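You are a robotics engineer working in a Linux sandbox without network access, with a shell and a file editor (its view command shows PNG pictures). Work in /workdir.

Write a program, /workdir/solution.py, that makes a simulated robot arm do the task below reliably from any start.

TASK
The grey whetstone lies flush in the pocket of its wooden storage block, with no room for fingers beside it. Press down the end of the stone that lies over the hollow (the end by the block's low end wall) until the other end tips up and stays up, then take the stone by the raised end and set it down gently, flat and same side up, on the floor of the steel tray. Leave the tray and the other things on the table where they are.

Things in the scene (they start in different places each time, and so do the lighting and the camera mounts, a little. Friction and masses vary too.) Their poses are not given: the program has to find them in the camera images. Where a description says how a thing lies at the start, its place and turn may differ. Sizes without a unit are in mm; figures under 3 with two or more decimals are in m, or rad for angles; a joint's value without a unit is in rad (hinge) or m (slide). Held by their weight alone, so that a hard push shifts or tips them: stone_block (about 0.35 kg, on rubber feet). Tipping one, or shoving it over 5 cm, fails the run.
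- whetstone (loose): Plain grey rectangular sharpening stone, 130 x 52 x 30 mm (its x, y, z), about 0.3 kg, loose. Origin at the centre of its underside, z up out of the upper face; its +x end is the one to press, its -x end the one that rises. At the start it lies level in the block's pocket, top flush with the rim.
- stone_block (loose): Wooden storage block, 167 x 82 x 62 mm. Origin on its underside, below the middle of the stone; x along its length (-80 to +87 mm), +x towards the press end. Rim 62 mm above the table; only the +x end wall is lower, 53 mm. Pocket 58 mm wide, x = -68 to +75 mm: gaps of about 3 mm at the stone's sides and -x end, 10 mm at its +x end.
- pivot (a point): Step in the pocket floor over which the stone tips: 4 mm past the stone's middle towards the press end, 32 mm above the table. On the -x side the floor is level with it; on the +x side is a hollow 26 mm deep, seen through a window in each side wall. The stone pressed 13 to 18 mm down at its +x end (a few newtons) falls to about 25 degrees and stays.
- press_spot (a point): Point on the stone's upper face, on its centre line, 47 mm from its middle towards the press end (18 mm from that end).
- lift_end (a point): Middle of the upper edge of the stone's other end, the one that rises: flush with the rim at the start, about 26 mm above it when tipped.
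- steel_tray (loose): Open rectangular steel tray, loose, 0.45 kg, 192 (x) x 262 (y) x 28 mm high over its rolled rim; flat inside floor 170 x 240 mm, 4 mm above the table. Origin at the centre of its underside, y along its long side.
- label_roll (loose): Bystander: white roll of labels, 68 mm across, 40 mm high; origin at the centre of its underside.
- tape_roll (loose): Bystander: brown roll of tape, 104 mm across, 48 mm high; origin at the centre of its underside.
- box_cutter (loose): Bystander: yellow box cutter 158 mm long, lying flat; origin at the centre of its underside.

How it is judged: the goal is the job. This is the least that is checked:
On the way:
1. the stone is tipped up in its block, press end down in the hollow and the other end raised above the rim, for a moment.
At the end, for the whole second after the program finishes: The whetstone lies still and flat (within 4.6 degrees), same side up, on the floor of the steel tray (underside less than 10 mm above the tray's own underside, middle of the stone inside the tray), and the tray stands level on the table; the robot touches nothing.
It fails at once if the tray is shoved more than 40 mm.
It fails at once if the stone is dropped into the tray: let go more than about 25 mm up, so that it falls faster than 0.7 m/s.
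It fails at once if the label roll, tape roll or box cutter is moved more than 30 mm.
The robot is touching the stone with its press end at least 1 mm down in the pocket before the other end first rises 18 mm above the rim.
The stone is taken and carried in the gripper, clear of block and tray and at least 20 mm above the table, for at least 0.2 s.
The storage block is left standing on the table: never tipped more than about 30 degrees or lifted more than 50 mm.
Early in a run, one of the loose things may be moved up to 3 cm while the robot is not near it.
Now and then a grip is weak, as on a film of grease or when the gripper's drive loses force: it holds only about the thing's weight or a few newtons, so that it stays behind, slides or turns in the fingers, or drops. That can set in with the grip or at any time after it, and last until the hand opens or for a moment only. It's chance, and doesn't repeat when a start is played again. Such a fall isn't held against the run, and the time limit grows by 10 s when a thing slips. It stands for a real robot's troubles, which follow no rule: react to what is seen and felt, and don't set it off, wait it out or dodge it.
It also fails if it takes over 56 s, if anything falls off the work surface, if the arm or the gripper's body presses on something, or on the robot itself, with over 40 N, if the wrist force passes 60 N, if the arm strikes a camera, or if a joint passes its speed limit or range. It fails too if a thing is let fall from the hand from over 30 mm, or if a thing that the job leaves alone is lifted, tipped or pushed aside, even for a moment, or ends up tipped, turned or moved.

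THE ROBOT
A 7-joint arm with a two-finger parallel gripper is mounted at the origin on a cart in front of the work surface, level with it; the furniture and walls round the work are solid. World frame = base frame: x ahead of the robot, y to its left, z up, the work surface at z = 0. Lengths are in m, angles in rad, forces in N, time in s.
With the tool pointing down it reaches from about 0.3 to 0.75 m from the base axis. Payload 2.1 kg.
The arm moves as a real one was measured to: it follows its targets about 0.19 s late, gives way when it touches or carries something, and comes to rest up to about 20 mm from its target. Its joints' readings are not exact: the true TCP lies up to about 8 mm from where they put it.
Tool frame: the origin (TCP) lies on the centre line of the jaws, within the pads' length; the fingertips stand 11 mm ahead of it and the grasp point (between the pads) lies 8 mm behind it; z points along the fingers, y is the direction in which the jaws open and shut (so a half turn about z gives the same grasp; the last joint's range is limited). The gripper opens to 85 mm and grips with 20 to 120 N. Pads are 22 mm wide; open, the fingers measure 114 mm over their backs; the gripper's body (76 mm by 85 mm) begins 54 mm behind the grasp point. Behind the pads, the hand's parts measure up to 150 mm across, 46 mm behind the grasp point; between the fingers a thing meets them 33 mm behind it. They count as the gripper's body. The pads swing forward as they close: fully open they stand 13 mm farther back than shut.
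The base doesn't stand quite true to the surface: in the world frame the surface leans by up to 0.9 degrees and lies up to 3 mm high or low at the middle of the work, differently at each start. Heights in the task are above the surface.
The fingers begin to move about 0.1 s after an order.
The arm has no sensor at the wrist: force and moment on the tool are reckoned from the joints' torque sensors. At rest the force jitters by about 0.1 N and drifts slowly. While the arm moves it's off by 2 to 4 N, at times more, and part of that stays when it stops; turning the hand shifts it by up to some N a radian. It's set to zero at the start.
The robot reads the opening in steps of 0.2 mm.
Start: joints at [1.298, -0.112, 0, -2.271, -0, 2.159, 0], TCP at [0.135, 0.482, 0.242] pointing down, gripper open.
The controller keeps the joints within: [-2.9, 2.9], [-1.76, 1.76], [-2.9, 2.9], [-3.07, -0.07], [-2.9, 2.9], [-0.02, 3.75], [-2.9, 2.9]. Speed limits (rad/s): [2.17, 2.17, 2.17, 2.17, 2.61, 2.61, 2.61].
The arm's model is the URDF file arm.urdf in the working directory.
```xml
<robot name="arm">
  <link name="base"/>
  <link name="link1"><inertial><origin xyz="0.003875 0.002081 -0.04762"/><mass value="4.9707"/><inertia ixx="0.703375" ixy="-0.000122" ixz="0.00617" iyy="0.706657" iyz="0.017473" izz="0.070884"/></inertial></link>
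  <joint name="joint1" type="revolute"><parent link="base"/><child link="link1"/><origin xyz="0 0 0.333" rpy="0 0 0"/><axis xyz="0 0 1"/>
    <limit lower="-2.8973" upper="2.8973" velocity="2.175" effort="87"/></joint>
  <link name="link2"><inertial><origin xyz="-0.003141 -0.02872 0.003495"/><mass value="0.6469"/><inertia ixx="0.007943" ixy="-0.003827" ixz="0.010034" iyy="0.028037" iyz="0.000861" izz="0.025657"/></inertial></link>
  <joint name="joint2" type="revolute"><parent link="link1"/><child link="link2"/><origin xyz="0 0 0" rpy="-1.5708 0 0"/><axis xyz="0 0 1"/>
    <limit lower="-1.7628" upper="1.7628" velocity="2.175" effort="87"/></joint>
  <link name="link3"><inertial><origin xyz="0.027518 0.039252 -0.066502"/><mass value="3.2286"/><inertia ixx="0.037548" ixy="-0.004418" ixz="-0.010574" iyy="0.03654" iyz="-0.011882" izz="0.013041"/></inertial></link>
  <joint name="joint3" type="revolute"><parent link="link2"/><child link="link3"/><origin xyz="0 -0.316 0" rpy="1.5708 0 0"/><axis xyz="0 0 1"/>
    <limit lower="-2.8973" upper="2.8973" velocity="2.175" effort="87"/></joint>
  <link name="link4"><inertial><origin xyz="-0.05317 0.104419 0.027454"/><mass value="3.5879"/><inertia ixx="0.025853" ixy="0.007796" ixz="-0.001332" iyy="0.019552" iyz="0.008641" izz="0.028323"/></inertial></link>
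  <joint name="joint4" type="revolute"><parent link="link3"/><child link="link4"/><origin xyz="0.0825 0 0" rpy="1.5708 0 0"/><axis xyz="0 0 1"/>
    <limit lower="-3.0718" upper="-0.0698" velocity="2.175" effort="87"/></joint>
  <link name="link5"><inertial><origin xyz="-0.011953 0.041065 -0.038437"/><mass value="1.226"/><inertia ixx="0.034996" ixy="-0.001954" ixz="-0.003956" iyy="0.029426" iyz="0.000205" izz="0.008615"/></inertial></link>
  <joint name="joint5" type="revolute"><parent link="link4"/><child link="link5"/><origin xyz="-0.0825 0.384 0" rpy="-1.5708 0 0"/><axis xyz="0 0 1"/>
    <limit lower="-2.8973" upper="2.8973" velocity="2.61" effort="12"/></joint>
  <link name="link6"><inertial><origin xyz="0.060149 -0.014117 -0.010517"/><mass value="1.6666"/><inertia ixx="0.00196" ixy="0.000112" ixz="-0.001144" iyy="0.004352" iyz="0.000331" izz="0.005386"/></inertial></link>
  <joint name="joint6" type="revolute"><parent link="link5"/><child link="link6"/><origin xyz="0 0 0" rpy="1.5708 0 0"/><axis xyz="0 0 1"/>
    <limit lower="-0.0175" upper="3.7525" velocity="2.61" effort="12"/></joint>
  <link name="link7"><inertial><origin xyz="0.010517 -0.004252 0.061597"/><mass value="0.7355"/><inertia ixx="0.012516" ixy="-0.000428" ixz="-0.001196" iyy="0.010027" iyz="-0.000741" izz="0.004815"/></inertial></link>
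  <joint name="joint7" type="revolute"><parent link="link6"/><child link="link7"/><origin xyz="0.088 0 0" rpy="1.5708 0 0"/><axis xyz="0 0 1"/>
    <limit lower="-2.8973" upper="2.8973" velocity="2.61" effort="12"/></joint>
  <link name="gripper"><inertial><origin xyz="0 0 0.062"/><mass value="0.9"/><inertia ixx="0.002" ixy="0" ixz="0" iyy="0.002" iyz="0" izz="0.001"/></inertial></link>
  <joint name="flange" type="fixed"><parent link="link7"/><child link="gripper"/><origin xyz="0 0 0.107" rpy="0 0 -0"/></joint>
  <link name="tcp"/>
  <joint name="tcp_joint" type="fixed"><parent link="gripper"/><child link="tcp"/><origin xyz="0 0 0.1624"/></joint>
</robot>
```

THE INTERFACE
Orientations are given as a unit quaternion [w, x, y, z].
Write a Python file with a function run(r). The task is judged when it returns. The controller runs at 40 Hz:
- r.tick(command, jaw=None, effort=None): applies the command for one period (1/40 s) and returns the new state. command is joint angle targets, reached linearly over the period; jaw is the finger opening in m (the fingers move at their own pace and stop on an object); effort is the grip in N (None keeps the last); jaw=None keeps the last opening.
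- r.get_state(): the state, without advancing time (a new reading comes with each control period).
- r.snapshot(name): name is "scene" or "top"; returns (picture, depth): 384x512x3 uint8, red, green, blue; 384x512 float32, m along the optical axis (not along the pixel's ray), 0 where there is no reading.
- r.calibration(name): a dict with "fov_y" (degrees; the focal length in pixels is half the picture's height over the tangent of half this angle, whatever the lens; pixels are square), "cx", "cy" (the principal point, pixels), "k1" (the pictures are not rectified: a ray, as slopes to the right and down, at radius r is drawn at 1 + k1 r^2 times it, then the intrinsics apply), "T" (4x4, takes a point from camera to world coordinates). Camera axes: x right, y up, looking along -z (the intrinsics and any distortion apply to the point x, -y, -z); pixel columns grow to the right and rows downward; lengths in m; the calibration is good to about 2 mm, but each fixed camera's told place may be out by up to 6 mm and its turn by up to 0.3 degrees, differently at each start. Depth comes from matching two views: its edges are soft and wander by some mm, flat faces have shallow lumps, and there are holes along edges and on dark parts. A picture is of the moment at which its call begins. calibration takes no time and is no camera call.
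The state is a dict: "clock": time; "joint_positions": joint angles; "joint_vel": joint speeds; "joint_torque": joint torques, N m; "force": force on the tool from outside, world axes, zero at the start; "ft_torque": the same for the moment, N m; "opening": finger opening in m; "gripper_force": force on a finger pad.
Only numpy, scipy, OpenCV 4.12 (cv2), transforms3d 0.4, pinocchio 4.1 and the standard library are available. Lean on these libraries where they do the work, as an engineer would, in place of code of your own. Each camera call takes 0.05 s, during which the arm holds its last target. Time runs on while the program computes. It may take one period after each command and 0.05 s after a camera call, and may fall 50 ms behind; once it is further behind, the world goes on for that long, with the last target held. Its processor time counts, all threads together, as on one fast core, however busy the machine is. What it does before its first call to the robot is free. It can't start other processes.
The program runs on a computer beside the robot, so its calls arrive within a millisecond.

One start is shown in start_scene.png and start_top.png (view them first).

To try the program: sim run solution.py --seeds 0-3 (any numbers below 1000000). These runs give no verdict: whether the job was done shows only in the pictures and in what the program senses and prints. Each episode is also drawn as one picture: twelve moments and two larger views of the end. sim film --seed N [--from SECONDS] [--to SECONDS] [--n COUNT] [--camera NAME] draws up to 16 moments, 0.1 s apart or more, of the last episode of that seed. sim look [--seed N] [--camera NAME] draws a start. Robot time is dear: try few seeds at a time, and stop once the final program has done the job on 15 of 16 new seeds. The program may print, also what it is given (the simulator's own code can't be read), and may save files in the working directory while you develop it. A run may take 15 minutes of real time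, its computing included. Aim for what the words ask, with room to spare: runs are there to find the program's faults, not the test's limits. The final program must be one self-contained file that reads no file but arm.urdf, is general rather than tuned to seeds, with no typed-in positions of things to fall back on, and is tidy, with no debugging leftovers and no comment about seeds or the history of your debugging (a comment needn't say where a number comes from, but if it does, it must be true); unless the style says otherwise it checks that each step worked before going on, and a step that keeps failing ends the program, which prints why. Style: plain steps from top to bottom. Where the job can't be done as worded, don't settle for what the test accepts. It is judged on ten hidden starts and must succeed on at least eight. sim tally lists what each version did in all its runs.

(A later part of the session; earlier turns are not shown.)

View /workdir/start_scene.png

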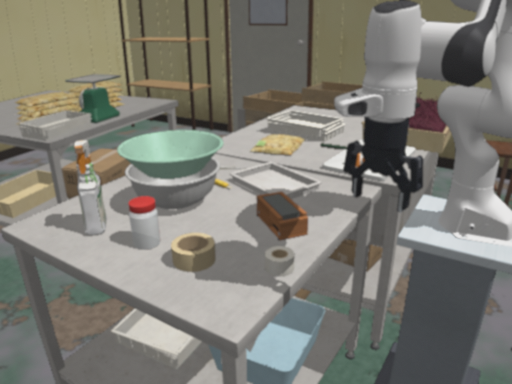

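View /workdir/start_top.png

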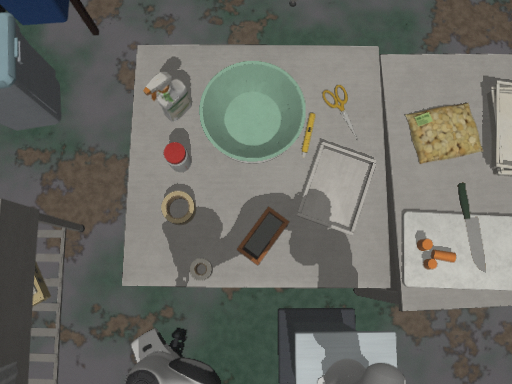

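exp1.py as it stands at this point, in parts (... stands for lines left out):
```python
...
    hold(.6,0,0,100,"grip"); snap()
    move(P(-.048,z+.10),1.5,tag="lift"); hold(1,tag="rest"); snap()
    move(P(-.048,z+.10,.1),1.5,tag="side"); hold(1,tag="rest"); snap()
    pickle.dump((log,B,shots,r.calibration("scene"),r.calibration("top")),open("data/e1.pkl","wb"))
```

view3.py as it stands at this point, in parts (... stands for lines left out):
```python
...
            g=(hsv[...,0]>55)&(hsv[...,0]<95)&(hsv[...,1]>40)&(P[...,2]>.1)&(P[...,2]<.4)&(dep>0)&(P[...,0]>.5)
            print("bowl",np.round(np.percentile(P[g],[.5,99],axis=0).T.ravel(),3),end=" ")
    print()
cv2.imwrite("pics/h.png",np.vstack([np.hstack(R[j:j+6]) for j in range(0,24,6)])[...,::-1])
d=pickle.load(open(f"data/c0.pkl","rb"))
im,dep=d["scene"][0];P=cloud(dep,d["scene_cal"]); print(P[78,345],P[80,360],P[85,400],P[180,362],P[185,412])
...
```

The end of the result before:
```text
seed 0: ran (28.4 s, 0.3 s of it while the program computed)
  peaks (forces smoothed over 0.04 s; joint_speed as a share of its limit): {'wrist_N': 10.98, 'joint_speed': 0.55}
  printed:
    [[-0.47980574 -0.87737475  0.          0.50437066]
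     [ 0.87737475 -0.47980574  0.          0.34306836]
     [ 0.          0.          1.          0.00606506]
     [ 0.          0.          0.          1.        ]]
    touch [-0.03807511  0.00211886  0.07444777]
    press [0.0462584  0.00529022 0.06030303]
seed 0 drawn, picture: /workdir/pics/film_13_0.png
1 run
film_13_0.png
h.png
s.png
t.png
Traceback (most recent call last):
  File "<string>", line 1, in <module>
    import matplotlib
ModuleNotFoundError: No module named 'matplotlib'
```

View /workdir/pics/film_13_0.png

```bash
cd /workdir; cat > a1.py <<'E'
exec(open("exp1.py").read())
np.set_printoptions(precision=1,suppress=True,linewidth=220,sign=' ',floatmode='fixed')
log,B,shots,_,_=pickle.load(open("data/e1.pkl","rb"))
for i,(tag,q,b,s) in enumerate(log):
    if i%(3 if tag in("touch","press","close") else 7)==0:
        print(f"{s['clock']:5.2f} {tag:5}",local(B,fk(q)[:3,3])*1e3,local(B,fk(s['joint_positions'])[:3,3])*1e3,"F",s['force']@B[:3,:3],"M",s['ft_torque']@B[:3,:3]*100,f"{s['opening']*1e3:.1f} {s['gripper_force']:.0f}",np.round((s['joint_positions']-q)*1e3).astype(int))
cv2.imwrite("pics/h.png",np.vstack([np.hstack([cv2.resize(s[1][0][90:260,170:330,::-1],None,fx=3,fy=3,interpolation=cv2.INTER_CUBIC) for s in shots[j:j+4]]) for j in (0,3)]))
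E
python3 a1.py
```

View /workdir/pics/h.png

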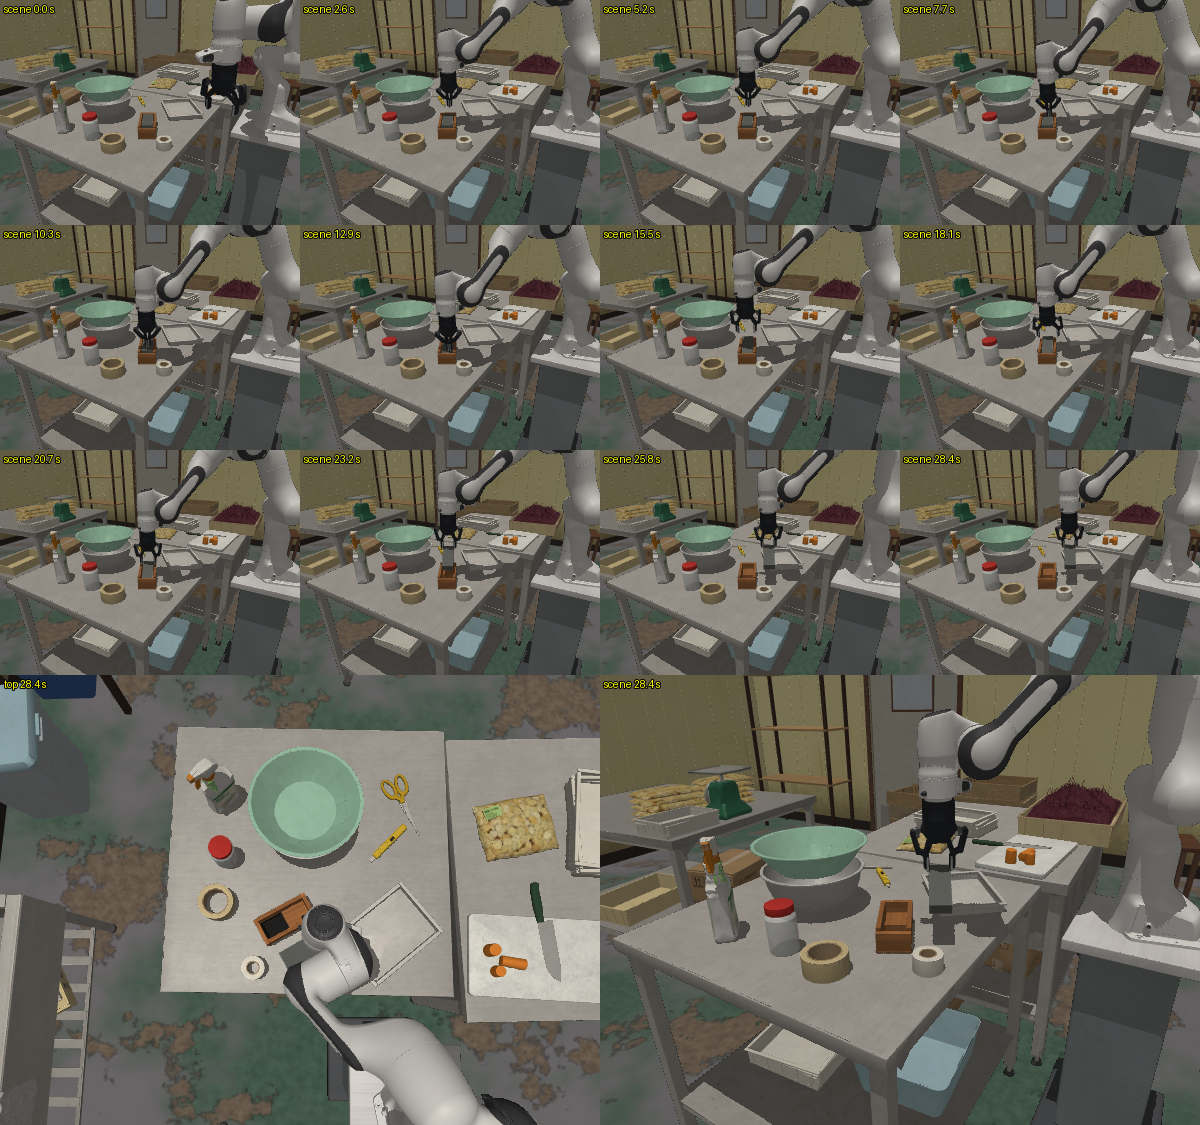

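```text
 0.37 go    [ 298.7  258.0  234.2] [ 298.7  258.0  234.2] F [-0.2  0.2 -0.1] M [ 1.7  2.0 -0.4] 85.4 0 [ 0  0  0  0  0  0  0]
 0.54 go    [ 295.8  255.8  233.3] [ 298.6  258.1  233.7] F [-0.1  0.3 -0.1] M [ 5.8  2.9  3.5] 73.1 0 [  7   1   0   3   0  -3 -13]
 0.72 go    [ 282.3  245.4  229.1] [ 296.9  256.8  232.2] F [ 1.1  0.4 -0.9] M [ -1.0 -11.1   0.1] 47.8 0 [ 41   5  -4  15   0 -14 -69]
 0.89 go    [ 254.4  224.1  220.5] [ 285.1  248.0  229.0] F [ 1.4  0.7 -1.0] M [  3.3 -19.0   0.7] 20.3 0 [  86    3   -8   29    0  -36 -139]
 1.07 go    [ 212.9  192.2  207.6] [ 258.1  226.5  221.4] F [ 0.3  0.1  0.0] M [-1.3  8.7  2.3] 0.0 0 [ 125  -13  -11   26    0  -49 -210]
 1.24 go    [ 161.7  153.0  191.8] [ 216.1  194.3  209.2] F [-0.7 -0.3 -0.3] M [-6.3 22.4 -1.8] 0.0 0 [ 150  -44  -14    0    0  -53 -269]
 1.42 go    [ 106.8  110.9  174.8] [ 163.2  156.7  193.4] F [-2.1 -1.8 -1.0] M [-25.7  42.0  -9.6] 0.0 0 [ 153  -83  -17  -47   -1  -42 -306]
 1.59 go    [  54.7   71.0  158.7] [ 105.4  120.4  175.1] F [-5.0 -1.7 -0.6] M [-22.6  85.1 -20.5] 0.0 0 [ 137 -116  -20 -102    0  -18 -313]
 1.77 go    [  11.5   37.9  145.3] [  52.6   83.7  159.9] F [-7.7 -0.9 -2.4] M [  1.4 129.9 -33.5] 0.0 0 [ 108 -123  -21 -126    0    0 -283]
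 1.94 go    [-18.5  14.9 136.0] [   9.0   51.4  146.1] F [-9.1 -0.0 -0.8] M [ 14.8 137.4 -37.6] 0.0 0 [  75 -101  -21 -116    0   10 -221]
 2.12 go    [-34.0   3.1 131.2] [-21.6  26.9 134.8] F [-9.5  2.9 -1.7] M [ 61.4 145.4 -40.9] 0.0 0 [  45  -63  -21  -83    0   14 -142]
 2.29 go    [-37.9   0.0 130.0] [-37.4  12.0 127.4] F [-8.3  3.7 -0.6] M [ 71.4 127.3 -39.8] 0.0 0 [ 23 -25 -21 -44   0  15 -70]
 2.47 rest  [-38.0  -0.0 130.0] [-40.9   5.9 124.9] F [-9.3  3.5 -1.5] M [ 71.8 142.9 -45.2] 0.0 0 [ 17  -6 -21 -24   0  15 -34]
 2.64 rest  [-38.0  -0.0 130.0] [-40.8   4.5 125.4] F [-10.1   3.2  -1.4] M [ 65.1 158.2 -48.3] 0.0 0 [ 17  -4 -21 -20   0  15 -25]
 2.82 rest  [-38.0  -0.0 130.0] [-40.7   4.1 125.7] F [-10.3   3.5  -1.6] M [ 71.4 155.9 -48.0] 0.0 0 [ 17  -4 -21 -20   0  15 -24]
 2.99 rest  [-38.0  -0.0 130.0] [-40.7   4.2 125.6] F [-10.0   3.4  -1.8] M [ 67.9 156.4 -48.4] 0.0 0 [ 17  -4 -21 -20   0  15 -23]
 3.17 rest  [-38.0  -0.0 130.0] [-40.8   4.1 125.7] F [-10.1   3.4  -2.0] M [ 65.2 158.6 -49.5] 0.0 0 [ 17  -4 -21 -20   0  15 -23]
 3.34 rest  [-38.0  -0.0 130.0] [-40.8   4.1 125.7] F [-10.2   3.3  -1.6] M [ 65.5 157.2 -49.8] 0.0 0 [ 17  -4 -21 -20   0  15 -23]
 3.52 int   [-38.0  -0.0 130.0] [-40.8   4.0 125.8] F [-9.9  3.6 -1.8] M [ 69.4 152.2 -47.2] 0.0 0 [ 17  -4 -21 -19   0  15 -22]
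 3.69 int   [-38.0  -0.0 130.0] [-39.3   2.1 127.6] F [-9.8  3.9 -2.3] M [ 78.3 151.3 -47.6] 0.0 0 [ 17  -4 -18 -15   0  15 -12]
 3.87 int   [-38.0  -0.0 130.0] [-37.1  -0.7 129.9] F [-10.2   4.4  -1.6] M [ 84.6 157.2 -51.4] 0.0 0 [11 -4 -9 -9  0 15 -2]
 4.04 int   [-38.0  -0.0 130.0] [-37.0  -2.0 130.7] F [-9.1  4.1 -1.1] M [ 80.2 141.9 -46.6] 0.0 0 [ 3 -2 -1 -3  0 12  3]
 4.22 int   [-38.0  -0.0 130.0] [-38.0  -1.5 130.3] F [-9.1  3.1 -0.9] M [ 64.6 139.1 -44.0] 0.0 0 [-2  1  2  0  0  5  3]
 4.39 int   [-38.0  -0.0 130.0] [-38.4  -0.8 129.8] F [-9.4  3.8 -1.9] M [ 75.7 145.9 -45.2] 0.0 0 [-3  2  3  2  0  0  3]
 4.57 int   [-38.0  -0.0 130.0] [-38.2  -0.3 129.6] F [-9.6  3.6 -1.4] M [ 69.9 150.6 -46.7] 0.0 0 [-3  2  3  2  0 -1  3]
 4.74 int   [-38.0  -0.0 130.0] [-38.1  -0.2 129.6] F [-9.4  3.8 -1.4] M [ 71.0 148.3 -45.5] 0.0 0 [-3  2  3  2  0 -2  3]
 5.02 down  [-38.0  -0.0 129.6] [-38.1  -0.2 129.6] F [-9.4  3.9 -1.3] M [ 71.7 148.2 -45.3] 0.0 0 [-3  1  3  2  0 -2  3]
 5.19 down  [-38.0  -0.0 121.4] [-38.1  -0.2 129.4] F [-9.6  4.0 -0.9] M [ 75.4 151.6 -47.1] 0.0 0 [ -3 -11   3   7   0 -20   3]
 5.37 down  [-38.0  -0.0 105.7] [-38.1   1.4 124.7] F [-9.0  3.4  0.0] M [ 64.0 138.8 -42.5] 0.0 0 [ -3 -29   3  14   0 -53   3]
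 5.54 down  [-38.0  -0.0  95.8] [-38.2   3.9 111.4] F [-10.5   3.8  -1.1] M [ 66.0 163.9 -45.4] 0.0 0 [ -3 -23   3  17   0 -64   3]
 5.72 rest  [-38.0  -0.0  95.0] [-38.2   4.1  98.1] F [-10.8   3.3  -1.8] M [ 57.3 172.4 -47.2] 0.0 0 [ -3   0   3  17   0 -47   3]
 5.89 rest  [-38.0  -0.0  95.0] [-38.2   4.2  94.4] F [-9.5  3.4 -0.9] M [ 54.8 150.8 -41.0] 0.0 0 [ -3   7   3  17   0 -41   3]
 6.07 rest  [-38.0  -0.0  95.0] [-38.2   3.9  94.6] F [-9.5  3.2 -0.7] M [ 55.8 150.1 -40.6] 0.0 0 [ -3   7   3  18   0 -41   3]
 6.17 touch [-38.0  -0.0  94.5] [-38.2   3.9  94.6] F [-9.3  3.3 -0.9] M [ 55.6 149.5 -41.9] 0.0 0 [ -3   6   3  18   0 -42   3]
 6.24 touch [-38.0  -0.0  93.0] [-38.2   3.9  94.6] F [-9.2  3.2 -1.2] M [ 55.8 150.1 -41.7] 0.0 0 [ -3   3   3  18   0 -44   3]
 6.32 touch [-38.0   0.0  91.5] [-38.2   3.8  94.7] F [-9.4  3.1 -1.1] M [ 55.6 147.1 -40.9] 0.0 0 [ -3   1   3  19   0 -47   3]
 6.39 touch [-38.0  -0.0  90.0] [-38.2   3.7  94.7] F [-9.7  3.1 -0.8] M [ 53.1 149.9 -39.5] 0.0 0 [ -3  -2   3  19   0 -50   3]
 6.47 touch [-38.0  -0.0  88.5] [-38.2   3.6  94.4] F [-9.3  3.3 -0.5] M [ 54.1 147.6 -40.4] 0.0 0 [ -4  -4   3  19   0 -52   3]
 6.54 touch [-38.0   0.0  87.0] [-38.2   3.4  93.7] F [-9.4  3.3 -0.5] M [ 54.8 149.8 -41.0] 0.0 0 [ -3  -5   3  20   0 -53   3]
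 6.62 touch [-38.0   0.0  85.5] [-38.2   3.3  92.4] F [-8.9  3.3 -0.3] M [ 58.1 143.2 -39.2] 0.0 0 [ -3  -5   3  20   0 -54   3]
 6.69 touch [-38.0  -0.0  84.0] [-38.1   3.1  90.9] F [-8.7  2.8 -0.6] M [ 48.4 135.3 -39.1] 0.0 0 [ -3  -5   3  20   0 -54   3]
 6.77 touch [-38.0  -0.0  82.5] [-38.1   3.1  89.1] F [-8.7  3.5 -1.1] M [ 60.4 135.0 -38.7] 0.0 0 [ -3  -5   3  21   0 -54   3]
 6.84 touch [-38.0  -0.0  81.0] [-38.1   3.0  87.4] F [-8.3  3.8 -1.5] M [ 65.4 130.6 -37.0] 0.0 0 [ -3  -4   3  21   0 -53   3]
 6.92 touch [-38.0  -0.0  79.5] [-38.2   2.9  85.7] F [-7.9  3.6 -0.4] M [ 60.0 124.1 -36.6] 0.0 0 [ -3  -4   3  21   0 -53   3]
 6.99 touch [-38.0  -0.0  78.0] [-38.2   2.9  84.1] F [-8.1  3.7 -0.8] M [ 68.4 124.9 -36.5] 0.0 0 [ -3  -3   3  21   0 -53   3]
 7.07 touch [-38.0  -0.0  76.5] [-38.2   2.8  82.6] F [-8.3  4.2 -1.0] M [ 73.1 127.3 -35.4] 0.0 0 [ -4  -3   3  22   0 -53   3]
 7.14 touch [-38.0  -0.0  75.0] [-38.1   2.8  81.1] F [-7.9  3.9 -0.2] M [ 67.3 121.8 -36.3] 0.0 0 [ -3  -3   3  22   0 -54   3]
 7.22 touch [-38.0  -0.0  73.5] [-38.1   2.7  79.7] F [-7.9  3.3 -0.6] M [ 55.8 121.7 -34.6] 0.0 0 [ -3  -3   3  22   0 -54   3]
 7.29 touch [-38.0   0.0  72.0] [-38.1   2.6  78.2] F [-8.6  3.3 -1.1] M [ 57.9 138.7 -39.4] 0.0 0 [ -3  -3   3  22   0 -54   3]
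 7.37 touch [-38.0   0.0  70.5] [-38.1   2.5  76.7] F [-9.0  3.5 -0.9] M [ 59.7 143.9 -39.7] 0.0 0 [ -3  -3   3  22   0 -54   3]
 7.44 touch [-38.0  -0.0  69.0] [-38.1   2.5  75.2] F [-9.9  3.6 -1.4] M [ 62.8 159.0 -44.1] 0.0 0 [ -3  -3   3  23   0 -54   3]
 7.52 touch [-38.0   0.0  67.5] [-38.1   2.3  74.7] F [-10.3   3.4   2.4] M [ 73.0 166.6 -42.3] -0.0 2 [ -3  -5   3  23   0 -55   3]
 7.59 touch [-38.0   0.0  66.0] [-38.1   2.2  74.7] F [-10.2   3.9   2.8] M [ 83.3 166.9 -42.7] -0.0 2 [ -3  -7   3  23   0 -58   3]
 7.67 touch [-38.0   0.0  64.5] [-38.2   2.2  74.7] F [-10.0   3.8   2.2] M [ 84.2 157.2 -40.9] -0.0 2 [ -4 -10   3  23   0 -61   3]
 7.74 touch [-38.0   0.0  63.0] [-38.1   2.2  74.6] F [-10.0   3.9   3.2] M [ 90.1 157.0 -40.4] -0.0 2 [ -3 -13   3  23   0 -64   3]
 7.82 touch [-38.0  -0.0  61.5] [-38.1   2.2  74.6] F [-10.0   4.2   4.1] M [ 98.7 162.8 -41.7] -0.0 3 [ -3 -16   3  23   0 -67   3]
 7.89 touch [-38.0  -0.0  60.0] [-38.1   2.2  74.6] F [-10.2   4.5   5.1] M [107.0 163.3 -40.8] -0.0 3 [ -3 -19   3  23   0 -69   3]
 7.97 touch [-38.0   0.0  58.5] [-38.1   2.2  74.6] F [-10.2   5.0   5.9] M [116.2 162.7 -41.8] -0.0 4 [ -3 -21   3  23   0 -72   3]
 8.04 touch [-38.0  -0.0  57.0] [-38.1   2.2  74.5] F [-10.0   5.2   6.8] M [125.5 161.4 -40.2] -0.0 4 [ -3 -24   3  23   0 -75   3]
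 8.12 touch [-38.0  -0.0  55.5] [-38.1   2.1  74.5] F [-10.1   5.5   7.8] M [136.0 164.1 -41.0] -0.0 5 [ -3 -27   3  23   0 -78   3]
 8.17 rest  [-38.0  -0.0  55.0] [-38.1   2.1  74.5] F [-10.2   5.7   8.4] M [142.1 163.7 -40.9] -0.0 5 [ -3 -28   3  23   0 -79   3]
 8.34 rest  [-38.0  -0.0  55.0] [-38.1   2.2  74.4] F [-10.1   6.1   9.3] M [152.7 164.1 -40.1] -0.0 5 [ -3 -28   3  23   0 -79   3]
 8.52 rest  [-38.0  -0.0  55.0] [-38.1   2.2  74.4] F [-10.3   6.1   9.0] M [151.4 164.5 -39.9] -0.0 5 [ -3 -28   3  23   0 -79   3]
 8.69 up    [-38.0  -0.0  55.2] [-38.1   2.1  74.5] F [-10.2   6.1   9.2] M [151.5 164.3 -40.3] -0.0 5 [ -3 -28   3  23   0 -78   3]
 8.87 up    [-38.0   0.0  64.5] [-38.1   2.1  74.4] F [-10.2   6.1   9.0] M [150.5 164.2 -40.5] -0.0 5 [ -3 -10   3  23   0 -60   3]
 9.04 up    [-38.0   0.0  82.2] [-38.1   2.0  74.7] F [-10.0   4.5   2.4] M [100.4 160.8 -42.7] -0.0 2 [ -3  23   3  21   0 -25   3]
 9.22 up    [-38.0  -0.0  89.4] [-38.1  -0.3  76.7] F [-10.0   3.6  -1.0] M [ 58.1 155.6 -44.0] 0.0 0 [ -4  35   3  24   0 -11   3]
 9.39 over  [-35.7  -0.0  89.4] [-37.9  -3.6  81.7] F [-9.3  2.7 -0.8] M [ 47.7 149.6 -44.4] 0.0 0 [ -7  29   3  27   0 -11  -1]
 9.57 over  [-21.2   0.0  89.4] [-36.2  -4.2  83.6] F [-10.6   3.6  -1.0] M [ 67.8 165.1 -48.6] 0.0 0 [-31  24   6  24   0  -9 -25]
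 9.74 over  [  4.5   0.0  89.4] [-25.2  -3.8  83.6] F [-11.7   3.9  -0.9] M [ 67.0 186.2 -49.1] 0.0 0 [-64  19  14  15   0  -6 -51]
 9.92 over  [30.2 -0.0 89.4] [ 0.3 -2.9 84.6] F [-10.9   3.7   1.5] M [ 56.1 177.2 -48.7] 0.0 0 [-68  11  18   4   0  -1 -53]
10.09 over  [ 44.7   0.0  89.4] [29.6 -1.8 86.5] F [-8.0  2.7  0.2] M [ 47.0 127.6 -40.8] 0.0 0 [-45   5  19   0   0   2 -32]
10.27 rest  [47.0 -0.0 89.4] [46.7 -0.5 88.0] F [-10.2   3.8  -1.0] M [ 69.3 168.8 -52.5] 0.0 0 [-21   4  19   2   0   1  -9]
10.44 rest  [47.0 -0.0 89.4] [49.1 -0.4 88.5] F [-10.7   3.4  -0.2] M [ 62.7 172.3 -49.1] 0.0 0 [-17   4  19   4   0   0  -5]
10.62 int   [47.0 -0.0 89.4] [49.1 -0.4 88.4] F [-10.6   3.5  -0.2] M [ 62.8 169.4 -50.9] 0.0 0 [-17   4  19   4   0   0  -5]
10.79 int   [47.0 -0.0 89.4] [49.0 -0.4 88.5] F [-10.5   3.6  -0.2] M [ 61.9 167.3 -49.3] 0.0 0 [-17   4  19   4   0   0  -4]
10.97 int   [47.0 -0.0 89.4] [47.7 -0.7 88.5] F [-9.9  3.2 -0.5] M [ 58.4 158.1 -47.1] 0.0 0 [-17   4  17   4   0   0  -3]
11.14 int   [47.0 -0.0 89.4] [45.8 -1.0 88.4] F [-10.0   4.3  -0.9] M [ 77.5 155.9 -46.5] 0.0 0 [-14   4  11   4   0   0  -3]
11.32 int   [47.0 -0.0 89.4] [45.9 -0.9 88.4] F [-9.9  4.5 -1.7] M [ 83.4 155.5 -47.8] 0.0 0 [-6  4  3  4  0  0 -1]
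11.42 press [47.0 -0.0 87.9] [46.7 -0.8 88.4] F [-9.8  4.6 -1.5] M [ 85.1 149.9 -46.5] 0.0 0 [-1  1  0  4  0 -3  0]
11.49 press [47.0 -0.0 86.4] [47.3 -0.7 88.4] F [-9.5  4.5 -1.8] M [ 84.4 147.2 -47.1] 0.0 0 [ 1 -1 -1  4  0 -6  1]
11.57 press [47.0 -0.0 84.8] [47.7 -0.6 88.4] F [-9.4  4.0 -1.7] M [ 78.9 145.8 -47.5] 0.0 0 [ 3 -4 -2  5  0 -9  1]
11.64 press [47.0 -0.0 83.3] [47.8 -0.6 88.4] F [-9.4  4.3 -1.3] M [ 80.2 145.0 -46.3] 0.0 0 [  3  -7  -2   5   0 -12   2]
11.72 press [47.0 -0.0 81.8] [47.7 -0.6 88.3] F [-9.6  3.9 -1.3] M [ 72.6 150.5 -46.3] 0.0 0 [  3  -9  -2   5   0 -15   2]
11.79 press [47.0 -0.0 80.2] [47.5 -0.4 87.8] F [-9.7  3.5 -1.7] M [ 69.8 149.3 -45.9] 0.0 0 [  4 -11  -3   6   0 -18   2]
11.87 press [47.0 -0.0 78.7] [47.3 -0.1 86.8] F [-9.6  3.8 -1.8] M [ 70.8 148.6 -44.2] 0.0 0 [  3 -12  -3   6   0 -21   2]
11.94 press [47.0 -0.0 77.1] [ 47.1   0.5  85.3] F [-9.8  2.5 -1.3] M [ 52.3 155.5 -46.5] 0.0 0 [  3 -13  -3   6   0 -25   2]
12.02 press [47.0 -0.0 75.6] [ 47.0   1.1  83.8] F [-10.7   3.4  -1.9] M [ 67.0 167.1 -50.3] 0.0 0 [  3 -13  -3   6   0 -28   2]
12.09 press [47.0 -0.0 74.1] [ 46.9   1.7  82.1] F [-10.2   2.8  -1.1] M [ 56.7 158.5 -47.2] 0.0 0 [  3 -13  -3   7   0 -31   2]
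12.17 press [47.0 -0.0 72.5] [ 46.8   2.4  80.5] F [-10.1   3.2  -1.6] M [ 60.1 157.1 -45.8] 0.0 0 [  3 -13  -3   7   0 -34   2]
12.24 press [47.0 -0.0 71.0] [ 46.7   3.0  79.0] F [-9.5  3.1 -1.0] M [ 57.5 148.5 -44.4] 0.0 0 [  3 -14  -3   7   0 -36   2]
12.32 press [47.0 -0.0 69.5] [ 46.6   3.5  77.6] F [-8.7  3.2 -1.0] M [ 58.0 133.5 -39.6] 0.0 0 [  4 -14  -3   7   0 -39   2]
12.39 press [47.0 -0.0 67.9] [ 46.4   4.1  76.2] F [-8.7  3.9 -0.3] M [ 69.4 135.3 -40.9] 0.0 0 [  3 -15  -3   7   0 -42   2]
12.47 press [ 47.0   0.0  66.4] [ 46.4   4.6  74.9] F [-8.5  3.6 -0.4] M [ 63.0 128.2 -42.3] 0.0 0 [  4 -15  -3   7   0 -45   2]
12.54 press [47.0 -0.0 64.8] [ 46.4   5.0  73.8] F [-8.9  2.8 -0.0] M [ 46.1 132.8 -40.9] 0.0 0 [  4 -16  -3   7   0 -48   2]
12.62 press [47.0 -0.0 63.3] [ 46.6   5.1  72.7] F [-8.7  2.7  0.2] M [ 45.1 130.1 -41.2] 0.0 0 [  4 -17  -3   7   0 -49   2]
12.69 press [ 47.0   0.0  61.8] [ 46.9   5.2  71.6] F [-8.6  2.9 -0.0] M [ 47.9 128.2 -40.1] 0.0 0 [  4 -18  -3   8   0 -50   2]
12.77 press [ 47.0   0.0  60.2] [ 47.0   5.3  70.2] F [-8.4  2.2  0.1] M [ 35.3 125.4 -39.0] 0.0 0 [  5 -18  -3   8   0 -51   2]
12.84 press [ 47.0   0.0  58.7] [ 47.0   5.3  68.6] F [-9.1  2.2  0.1] M [ 35.4 139.7 -40.6] 0.0 0 [  5 -18  -3   8   0 -51   2]
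12.92 press [47.0 -0.0 57.2] [ 46.8   5.4  66.7] F [-9.9  3.1 -0.1] M [ 49.7 155.8 -42.8] 0.0 0 [  5 -18  -3   8   0 -52   2]
12.99 press [47.0 -0.0 55.6] [ 46.6   5.5  64.8] F [-10.4   3.0   0.1] M [ 50.2 163.7 -44.4] 0.0 0 [  5 -17  -4   8   0 -52   2]
13.07 press [47.0 -0.0 54.1] [ 46.3   5.5  63.0] F [-10.3   2.2   0.4] M [ 35.7 165.1 -44.5] 0.0 0 [  5 -17  -4   8   0 -51   2]
13.14 press [ 47.0   0.0  52.5] [ 46.3   5.5  61.2] F [-10.4   2.8   0.2] M [ 45.9 162.9 -44.2] 0.0 0 [  5 -16  -4   8   0 -51   2]
13.22 press [ 47.0   0.0  51.0] [ 46.2   5.4  60.2] F [-10.3   5.0   5.5] M [102.5 170.1 -45.5] -0.0 2 [  5 -17  -4   7   0 -52   2]
13.29 press [47.0 -0.0 49.5] [ 46.3   5.3  60.3] F [-10.3   5.1   4.3] M [105.9 169.4 -46.4] -0.0 2 [  5 -20  -4   8   0 -55   2]
13.42 rest  [ 47.0   0.0  48.4] [ 46.2   5.3  60.3] F [-10.2   5.3   4.4] M [110.1 166.0 -46.1] -0.0 2 [  5 -22  -4   8   0 -57   2]
13.59 rest  [ 47.0   0.0  48.4] [ 46.2   5.3  60.3] F [-10.1   5.3   4.6] M [111.8 164.7 -44.7] -0.0 2 [  5 -22  -4   8   0 -57   2]
13.77 rest  [ 47.0   0.0  48.4] [ 46.3   5.3  60.3] F [-10.1   5.4   4.6] M [112.8 166.6 -44.9] -0.0 2 [  5 -22  -4   7   0 -57   2]
14.04 up    [ 47.0   0.0  49.3] [ 46.2   5.3  60.3] F [-10.0   5.4   4.5] M [110.8 164.7 -45.0] -0.0 2 [  5 -21  -4   8   0 -55   2]
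14.22 up    [ 47.0   0.0  61.1] [ 46.2   5.3  60.3] F [-10.2   5.6   4.6] M [112.9 164.2 -46.1] -0.0 2 [  5   2  -4   8   0 -33   2]
14.39 up    [ 47.0   0.0  87.5] [ 46.6   3.3  62.0] F [-10.5   4.3  -1.0] M [ 71.2 164.6 -48.0] 0.0 0 [ 5 49 -4  8  0 19  2]
14.57 up    [  47.0    0.0  118.0] [47.7 -2.9 76.8] F [-10.1   5.0  -2.3] M [ 91.4 153.3 -48.7] 0.0 0 [ 5 82 -4  9  0 64  2]
14.74 up    [ 47.0  -0.0 138.9] [ 48.2  -5.4 108.2] F [-9.8  3.6 -1.2] M [ 68.9 152.0 -47.9] 0.0 0 [ 5 64 -4 12  0 49  2]
14.92 up    [ 47.0  -0.0 144.4] [ 48.1  -4.9 136.2] F [-10.8   3.3  -0.5] M [ 64.0 168.3 -49.8] 0.0 0 [ 5 25 -4 14  0 12  2]
15.09 over  [ 44.7  -0.0 144.4] [ 48.0  -3.8 145.6] F [-9.4  4.2  0.4] M [ 75.1 148.1 -47.9] 6.0 0 [ 8  9 -4 16  0 -5  6]
15.27 over  [  30.2    0.0  144.4] [ 46.3  -3.5 145.5] F [-9.2  4.6  0.0] M [ 83.4 144.4 -47.6] 32.0 0 [ 32  15  -6  25   0 -11  29]
15.44 over  [  4.5  -0.0 144.4] [ 36.4  -5.0 145.5] F [-8.7  4.8 -1.1] M [ 87.7 136.8 -48.1] 58.1 0 [ 68  23 -17  39   0 -16  71]
15.62 over  [-21.2  -0.0 144.4] [ 12.9  -7.1 144.4] F [-10.1   1.9   0.3] M [ 38.8 157.0 -49.4] 82.2 0 [ 76  29 -21  45   0 -19  91]
15.79 over  [-35.7  -0.0 144.4] [-16.4  -8.4 143.1] F [-8.9  3.3 -1.9] M [ 68.7 129.9 -40.7] 85.1 0 [ 55  31 -23  45   0 -20  74]
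15.97 rest  [-38.0  -0.0 144.4] [-34.3  -8.7 142.4] F [-8.8  3.1 -0.8] M [ 57.4 130.6 -38.2] 85.1 0 [ 30  31 -23  44   0 -20  51]
16.14 rest  [-38.0  -0.0 144.4] [-36.8  -8.7 142.3] F [-7.9  3.6 -0.5] M [ 66.3 121.7 -40.9] 85.1 0 [ 26  31 -23  43   0 -20  46]
16.42 down  [-38.0  -0.0 144.2] [-36.8  -8.7 142.3] F [-8.2  3.9 -0.5] M [ 68.3 120.3 -38.5] 85.1 0 [ 26  31 -23  43   0 -20  46]
16.59 down  [-38.0   0.0 138.2] [-36.8  -8.5 142.1] F [-8.1  3.6 -0.5] M [ 61.7 122.0 -37.6] 85.1 0 [ 26  22 -23  47   0 -33  46]
16.77 down  [-38.0  -0.0 122.8] [-36.9  -5.4 139.2] F [-8.3  3.6 -1.1] M [ 64.2 124.8 -38.8] 85.1 0 [ 26  -2 -23  49   0 -66  46]
16.94 down  [-38.0   0.0 103.5] [-37.2  -0.2 130.5] F [-10.8   4.0  -0.6] M [ 68.1 169.9 -49.5] 85.1 0 [ 26 -29 -23  41   0 -94  46]
17.12 down  [-38.0   0.0  89.2] [-37.4   1.6 112.8] F [-9.5  3.6  0.8] M [ 57.7 152.5 -42.6] 85.1 0 [ 26 -30 -23  30   0 -86  46]
17.29 down  [-38.0   0.0  84.5] [-37.6   1.9  95.0] F [-10.5   3.9  -1.6] M [ 65.1 161.7 -46.9] 85.1 0 [ 25  -8 -23  27   0 -63  46]
17.47 rest  [-38.0  -0.0  84.4] [-37.6   1.8  87.3] F [-11.7   5.5  -1.4] M [ 95.2 183.2 -53.9] 85.1 0 [ 26   6 -23  27   0 -50  46]
17.64 rest  [-38.0  -0.0  84.4] [-37.6   1.4  87.1] F [-11.6   5.7  -1.9] M [102.5 180.8 -54.4] 85.1 0 [ 26   7 -23  27   0 -49  46]
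17.82 int   [-38.0  -0.0  84.4] [-37.6   1.0  87.2] F [-10.8   5.8  -1.7] M [102.2 166.7 -51.3] 85.1 0 [ 26   7 -23  27   0 -47  44]
17.99 int   [-38.0  -0.0  84.4] [-37.4  -1.8  87.3] F [-10.7   4.2  -0.4] M [ 75.1 170.0 -51.9] 85.1 0 [ 25   7 -23  24   0 -31  27]
18.17 int   [-38.0  -0.0  84.4] [-36.9  -2.3  84.8] F [-10.2   2.8  -0.9] M [ 54.4 162.7 -48.8] 85.1 0 [ 18   7 -15  13   0 -10   9]
18.34 int   [-38.0  -0.0  84.4] [-37.6  -1.5  82.4] F [-11.4   4.1  -1.3] M [ 76.8 180.2 -55.3] 85.1 0 [ 6  7 -5  4  0  4 -3]
18.52 int   [-38.0  -0.0  84.4] [-38.5  -0.9  81.5] F [-11.4   3.9  -0.2] M [ 68.5 179.1 -54.2] 85.1 0 [-2  7  1  1  0  7 -6]
18.69 rest  [-38.0  -0.0  84.4] [-38.6  -0.9  81.5] F [-11.1   3.9  -0.3] M [ 68.0 176.5 -53.8] 85.1 0 [-5  7  3  1  0  7 -6]
18.87 rest  [-38.0  -0.0  84.4] [-38.2  -0.9  81.5] F [-11.2   3.8  -0.3] M [ 69.6 179.0 -54.5] 85.1 0 [-5  7  4  1  0  7 -6]
19.07 close [-38.0  -0.0  84.4] [-38.2  -0.9  81.6] F [-11.4   3.7  -0.5] M [ 67.8 181.3 -55.5] 85.1 0 [-5  7  4  1  0  7 -6]
19.14 close [-38.0  -0.0  84.4] [-38.2  -1.0  81.6] F [-11.4   3.9  -0.6] M [ 67.7 181.7 -54.6] 85.1 0 [-5  7  4  1  0  7 -6]
19.22 close [-38.0  -0.0  84.4] [-38.1  -1.0  81.6] F [-11.3   3.6  -0.5] M [ 68.6 180.9 -55.2] 84.2 0 [-5  7  4  1  0  7 -6]
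19.29 close [-38.0  -0.0  84.4] [-38.1  -0.9  81.6] F [-11.4   3.9  -0.6] M [ 67.3 181.0 -54.1] 82.5 0 [-5  7  4  1  0  7 -6]
19.37 close [-38.0  -0.0  84.4] [-38.1  -0.9  81.6] F [-11.3   3.9  -0.6] M [ 68.8 180.6 -55.3] 81.1 0 [-5  7  4  1  0  7 -6]
19.44 close [-38.0  -0.0  84.4] [-38.2  -1.0  81.6] F [-11.3   3.7  -0.6] M [ 69.2 181.5 -55.3] 79.5 0 [-5  7  4  1  0  7 -6]
19.52 close [-38.0  -0.0  84.4] [-38.2  -0.9  81.6] F [-11.3   3.7  -0.4] M [ 68.9 180.4 -55.2] 78.0 0 [-5  7  4  1  0  7 -6]
19.59 close [-38.0  -0.0  84.4] [-38.1  -0.9  81.6] F [-11.3   3.7  -0.6] M [ 65.9 179.6 -55.2] 76.6 0 [-4  7  4  1  0  7 -6]
19.67 close [-38.0  -0.0  84.4] [-38.1  -1.0  81.6] F [-11.1   3.7  -0.5] M [ 65.8 179.8 -54.2] 74.9 0 [-5  7  4  1  0  7 -6]
19.74 close [-38.0  -0.0  84.4] [-38.1  -1.0  81.6] F [-11.3   3.8  -0.4] M [ 66.6 180.1 -54.3] 73.5 0 [-5  7  4  1  0  7 -6]
19.82 close [-38.0  -0.0  84.4] [-38.1  -1.0  81.6] F [-11.3   3.7  -0.3] M [ 66.8 180.8 -54.9] 71.9 0 [-4  7  4  1  0  7 -6]
19.89 close [-38.0  -0.0  84.4] [-38.1  -0.9  81.6] F [-11.2   3.6  -0.3] M [ 66.8 179.7 -53.6] 70.4 0 [-5  7  4  1  0  7 -6]
19.97 close [-38.0  -0.0  84.4] [-38.1  -1.0  81.6] F [-11.4   3.5  -0.3] M [ 65.9 181.2 -55.7] 69.0 0 [-5  7  4  1  0  7 -6]
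20.04 close [-38.0  -0.0  84.4] [-38.2  -0.9  81.6] F [-11.2   3.6  -0.3] M [ 65.1 179.7 -55.4] 67.3 0 [-5  7  4  1  0  7 -6]
20.12 close [-38.0  -0.0  84.4] [-38.1  -1.0  81.6] F [-11.1   3.7  -0.3] M [ 65.4 178.8 -53.6] 65.9 0 [-5  7  4  1  0  7 -6]
20.19 close [-38.0  -0.0  84.4] [-38.1  -0.9  81.6] F [-11.3   3.5  -0.3] M [ 65.8 179.6 -54.9] 64.4 0 [-5  7  4  1  0  7 -6]
20.27 close [-38.0  -0.0  84.4] [-38.1  -1.0  81.6] F [-11.1   3.5  -0.5] M [ 65.0 179.6 -53.8] 62.8 0 [-5  7  4  1  0  7 -6]
20.34 close [-38.0  -0.0  84.4] [-38.1  -1.0  81.6] F [-11.4   3.5  -0.3] M [ 65.7 180.1 -53.7] 61.4 0 [-4  7  4  1  0  7 -6]
20.42 close [-38.0  -0.0  84.4] [-38.1  -1.2  81.8] F [-11.6   2.7  -0.2] M [ 42.6 185.1 -56.3] 59.7 0 [-5  6  4  1  0  8 -6]
20.49 close [-38.0  -0.0  84.4] [-38.2  -1.5  82.2] F [-11.9   2.3  -0.8] M [ 36.0 192.3 -57.9] 58.3 0 [-5  6  4  1  0  8 -6]
20.57 close [-38.0  -0.0  84.4] [-38.2  -1.8  82.5] F [-11.9   1.9  -0.6] M [ 29.0 189.5 -58.3] 56.8 0 [-5  5  4  1  0  9 -6]
20.64 close [-38.0  -0.0  84.4] [-38.4  -2.1  82.8] F [-12.2   1.5  -0.8] M [ 21.9 191.5 -58.6] 55.2 0 [-5  5  4  1  0 10 -6]
20.72 close [-38.0  -0.0  84.4] [-38.4  -2.3  83.1] F [-11.7   1.2  -0.4] M [ 15.6 187.2 -56.9] 53.8 1 [-5  5  4  1  0 10 -6]
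20.79 close [-38.0  -0.0  84.4] [-38.6  -2.6  83.5] F [-11.3   1.4  -0.2] M [ 16.5 175.1 -61.7] 52.3 6 [-5  4  4  1  0 11 -6]
20.87 close [-38.0  -0.0  84.4] [-38.6  -2.7  83.7] F [-11.2   2.2  -0.2] M [ 36.3 179.8 -57.6] 51.6 21 [-5  4  4  1  0 11 -6]
20.94 close [-38.0  -0.0  84.4] [-38.6  -2.7  83.7] F [-11.4   2.2  -0.2] M [ 35.6 182.6 -57.6] 51.6 21 [-5  4  4  1  0 11 -6]
21.02 close [-38.0  -0.0  84.4] [-38.6  -2.7  83.7] F [-11.1   2.2  -0.1] M [ 33.8 180.5 -58.5] 51.6 21 [-5  4  4  1  0 11 -6]
21.07 grip  [-38.0  -0.0  84.4] [-38.7  -2.8  83.9] F [-12.2   3.1   3.0] M [ 70.0 197.8 -40.8] 48.9 97 [-6  3  4  1  0 11 -6]
21.24 grip  [-38.0  -0.0  84.4] [-38.7  -2.7  84.3] F [-11.2   3.0   0.6] M [ 56.0 177.3 -50.3] 48.5 103 [-6  2  4  1  0 11 -7]
21.42 grip  [-38.0  -0.0  84.4] [-38.7  -2.7  84.3] F [-11.0   2.9   0.5] M [ 56.6 178.0 -49.7] 48.5 103 [-6  2  4  1  0 11 -7]
21.59 grip  [-38.0  -0.0  84.4] [-38.7  -2.7  84.3] F [-11.3   2.9   0.5] M [ 56.5 177.2 -49.1] 48.5 103 [-6  2  4  1  0 11 -7]
21.87 lift  [-38.1  -0.0  84.9] [-38.7  -2.7  84.3] F [-11.1   2.7   0.7] M [ 55.6 175.3 -49.2] 48.5 103 [-6  3  4  1  0 12 -7]
22.04 lift  [-38.6  -0.0  89.7] [-38.7  -2.8  84.4] F [-10.9   2.8   0.2] M [ 56.2 173.4 -49.0] 48.5 103 [-5 12  4  0  0 21 -6]
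22.22 lift  [-39.9  -0.0 101.2] [-38.5  -3.0  85.1] F [-10.2   3.2  -2.9] M [ 66.5 160.0 -49.2] 48.5 103 [-3 30  5 -4  0 45 -4]
22.39 lift  [-41.8  -0.0 118.3] [-38.9  -4.3  89.6] F [-9.3  2.6 -4.6] M [ 50.9 161.0 -48.5] 48.5 103 [  0  52   5 -11   0  78  -1]
22.57 lift  [-43.9   0.0 137.8] [-40.8  -3.8 103.1] F [-10.7   3.1  -4.6] M [ 63.5 182.5 -55.3] 48.5 103 [  0  57   5 -21   0  95   2]
22.74 lift  [-45.9   0.0 155.6] [-43.3  -2.1 123.6] F [-10.1   3.0  -4.9] M [ 65.8 171.9 -51.6] 48.5 103 [ -1  43   5 -33   0  95   2]
22.92 lift  [-47.3  -0.0 168.0] [-45.5  -0.2 143.2] F [-9.1  3.6 -3.2] M [ 68.4 155.9 -46.3] 48.5 103 [ -2  24   5 -41   0  85   0]
23.09 lift  [-47.9  -0.0 173.7] [-46.9   0.7 156.9] F [-11.5   4.3  -2.8] M [ 80.1 198.8 -60.1] 48.5 103 [ -3   8   4 -41   0  71  -1]
23.27 rest  [-48.0  -0.0 174.4] [-47.5   1.2 162.8] F [-9.0  4.4 -3.9] M [ 88.8 151.3 -46.8] 48.5 103 [ -4  -1   5 -39   0  60  -2]
23.44 rest  [-48.0  -0.0 174.4] [-47.6   1.5 163.3] F [-8.8  3.9 -4.2] M [ 78.8 155.0 -46.9] 48.5 103 [ -4  -2   5 -39   0  58  -2]
23.62 rest  [-48.0  -0.0 174.4] [-47.6   1.6 163.3] F [-9.0  4.0 -4.2] M [ 78.8 155.2 -47.8] 48.5 103 [ -4  -2   5 -39   0  57  -2]
23.79 rest  [-48.0  -0.0 174.4] [-47.7   1.6 163.3] F [-9.1  4.1 -4.1] M [ 79.2 156.4 -47.9] 48.5 103 [ -4  -2   4 -39   0  57  -2]
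23.97 rest  [-48.0  -0.0 174.4] [-47.6   1.6 163.2] F [-9.0  4.0 -4.1] M [ 78.0 155.6 -48.0] 48.5 103 [ -4  -2   5 -39   0  57  -2]
24.14 rest  [-48.0  -0.0 174.4] [-47.6   1.6 163.3] F [-9.2  4.1 -4.1] M [ 79.2 157.0 -47.5] 48.5 103 [ -4  -2   5 -39   0  57  -2]
24.42 side  [-48.0   0.1 174.4] [-47.6   1.7 163.2] F [-9.1  4.0 -4.1] M [ 78.5 158.0 -48.2] 48.5 103 [ -4  -1   5 -39   0  57  -2]
24.59 side  [-48.0   3.5 174.4] [-47.6   1.7 163.2] F [-9.1  3.8 -3.8] M [ 77.1 156.3 -47.9] 48.5 103 [ -4   8   5 -25   0  53  -2]
24.77 side  [-48.0  14.2 174.4] [-47.6   1.9 163.2] F [-8.8  4.2 -4.1] M [ 82.0 149.5 -44.9] 48.5 103 [-4 38  5 17  0 39 -3]
24.94 side  [-48.0  31.7 174.4] [-47.7   7.0 162.8] F [-9.0  2.9 -4.0] M [ 61.5 153.1 -45.5] 48.5 103 [-5 75  5 70  0 19 -3]
25.12 side  [-48.0  53.1 174.4] [-48.0  23.5 162.5] F [-9.7  2.3 -4.4] M [ 45.2 162.6 -47.0] 48.5 103 [ -6  97   5 100   0  -3  -4]
25.29 side  [-48.0  73.8 174.4] [-48.1  46.2 163.5] F [-9.6  3.3 -3.2] M [ 58.8 163.6 -43.7] 48.5 103 [ -6  99   5 104   0 -18  -5]
25.47 side  [-48.0  89.6 174.4] [-48.0  68.4 164.4] F [-9.7  3.3 -3.5] M [ 57.2 167.2 -44.0] 48.5 103 [ -7  83   6  83   0 -16  -5]
25.64 side  [-48.0  98.1 174.4] [-48.0  86.9 164.7] F [-9.5  3.6 -3.2] M [ 56.0 165.9 -43.9] 48.5 103 [-7 56  7 47  0 -8 -6]
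25.82 side  [-48.0 100.0 174.4] [-48.1  98.4 165.1] F [-9.3  4.3 -2.4] M [ 62.9 161.9 -42.6] 48.5 103 [-8 30  7 13  0  0 -6]
25.99 rest  [-48.0 100.0 174.4] [-48.1 102.6 165.3] F [-9.8  3.9 -2.0] M [ 56.1 169.0 -44.6] 48.5 103 [-8 17  7 -2  0  4 -6]
26.17 rest  [-48.0 100.0 174.4] [-48.1 103.1 165.2] F [-9.6  3.4 -1.8] M [ 48.7 170.7 -45.4] 48.5 103 [-8 15  7 -5  0  6 -6]
26.34 rest  [-48.0 100.0 174.4] [-48.2 103.0 165.2] F [-9.8  3.5 -2.2] M [ 52.6 169.2 -44.7] 48.5 103 [-8 15  7 -5  0  6 -6]
26.52 rest  [-48.0 100.0 174.4] [-48.1 103.0 165.1] F [-9.7  3.6 -2.0] M [ 53.2 171.1 -45.5] 48.5 103 [-8 15  7 -5  0  6 -6]
26.69 rest  [-48.0 100.0 174.4] [-48.1 103.0 165.2] F [-9.8  3.5 -2.0] M [ 55.5 170.9 -45.3] 48.5 103 [-8 15  7 -5  0  6 -6]
```

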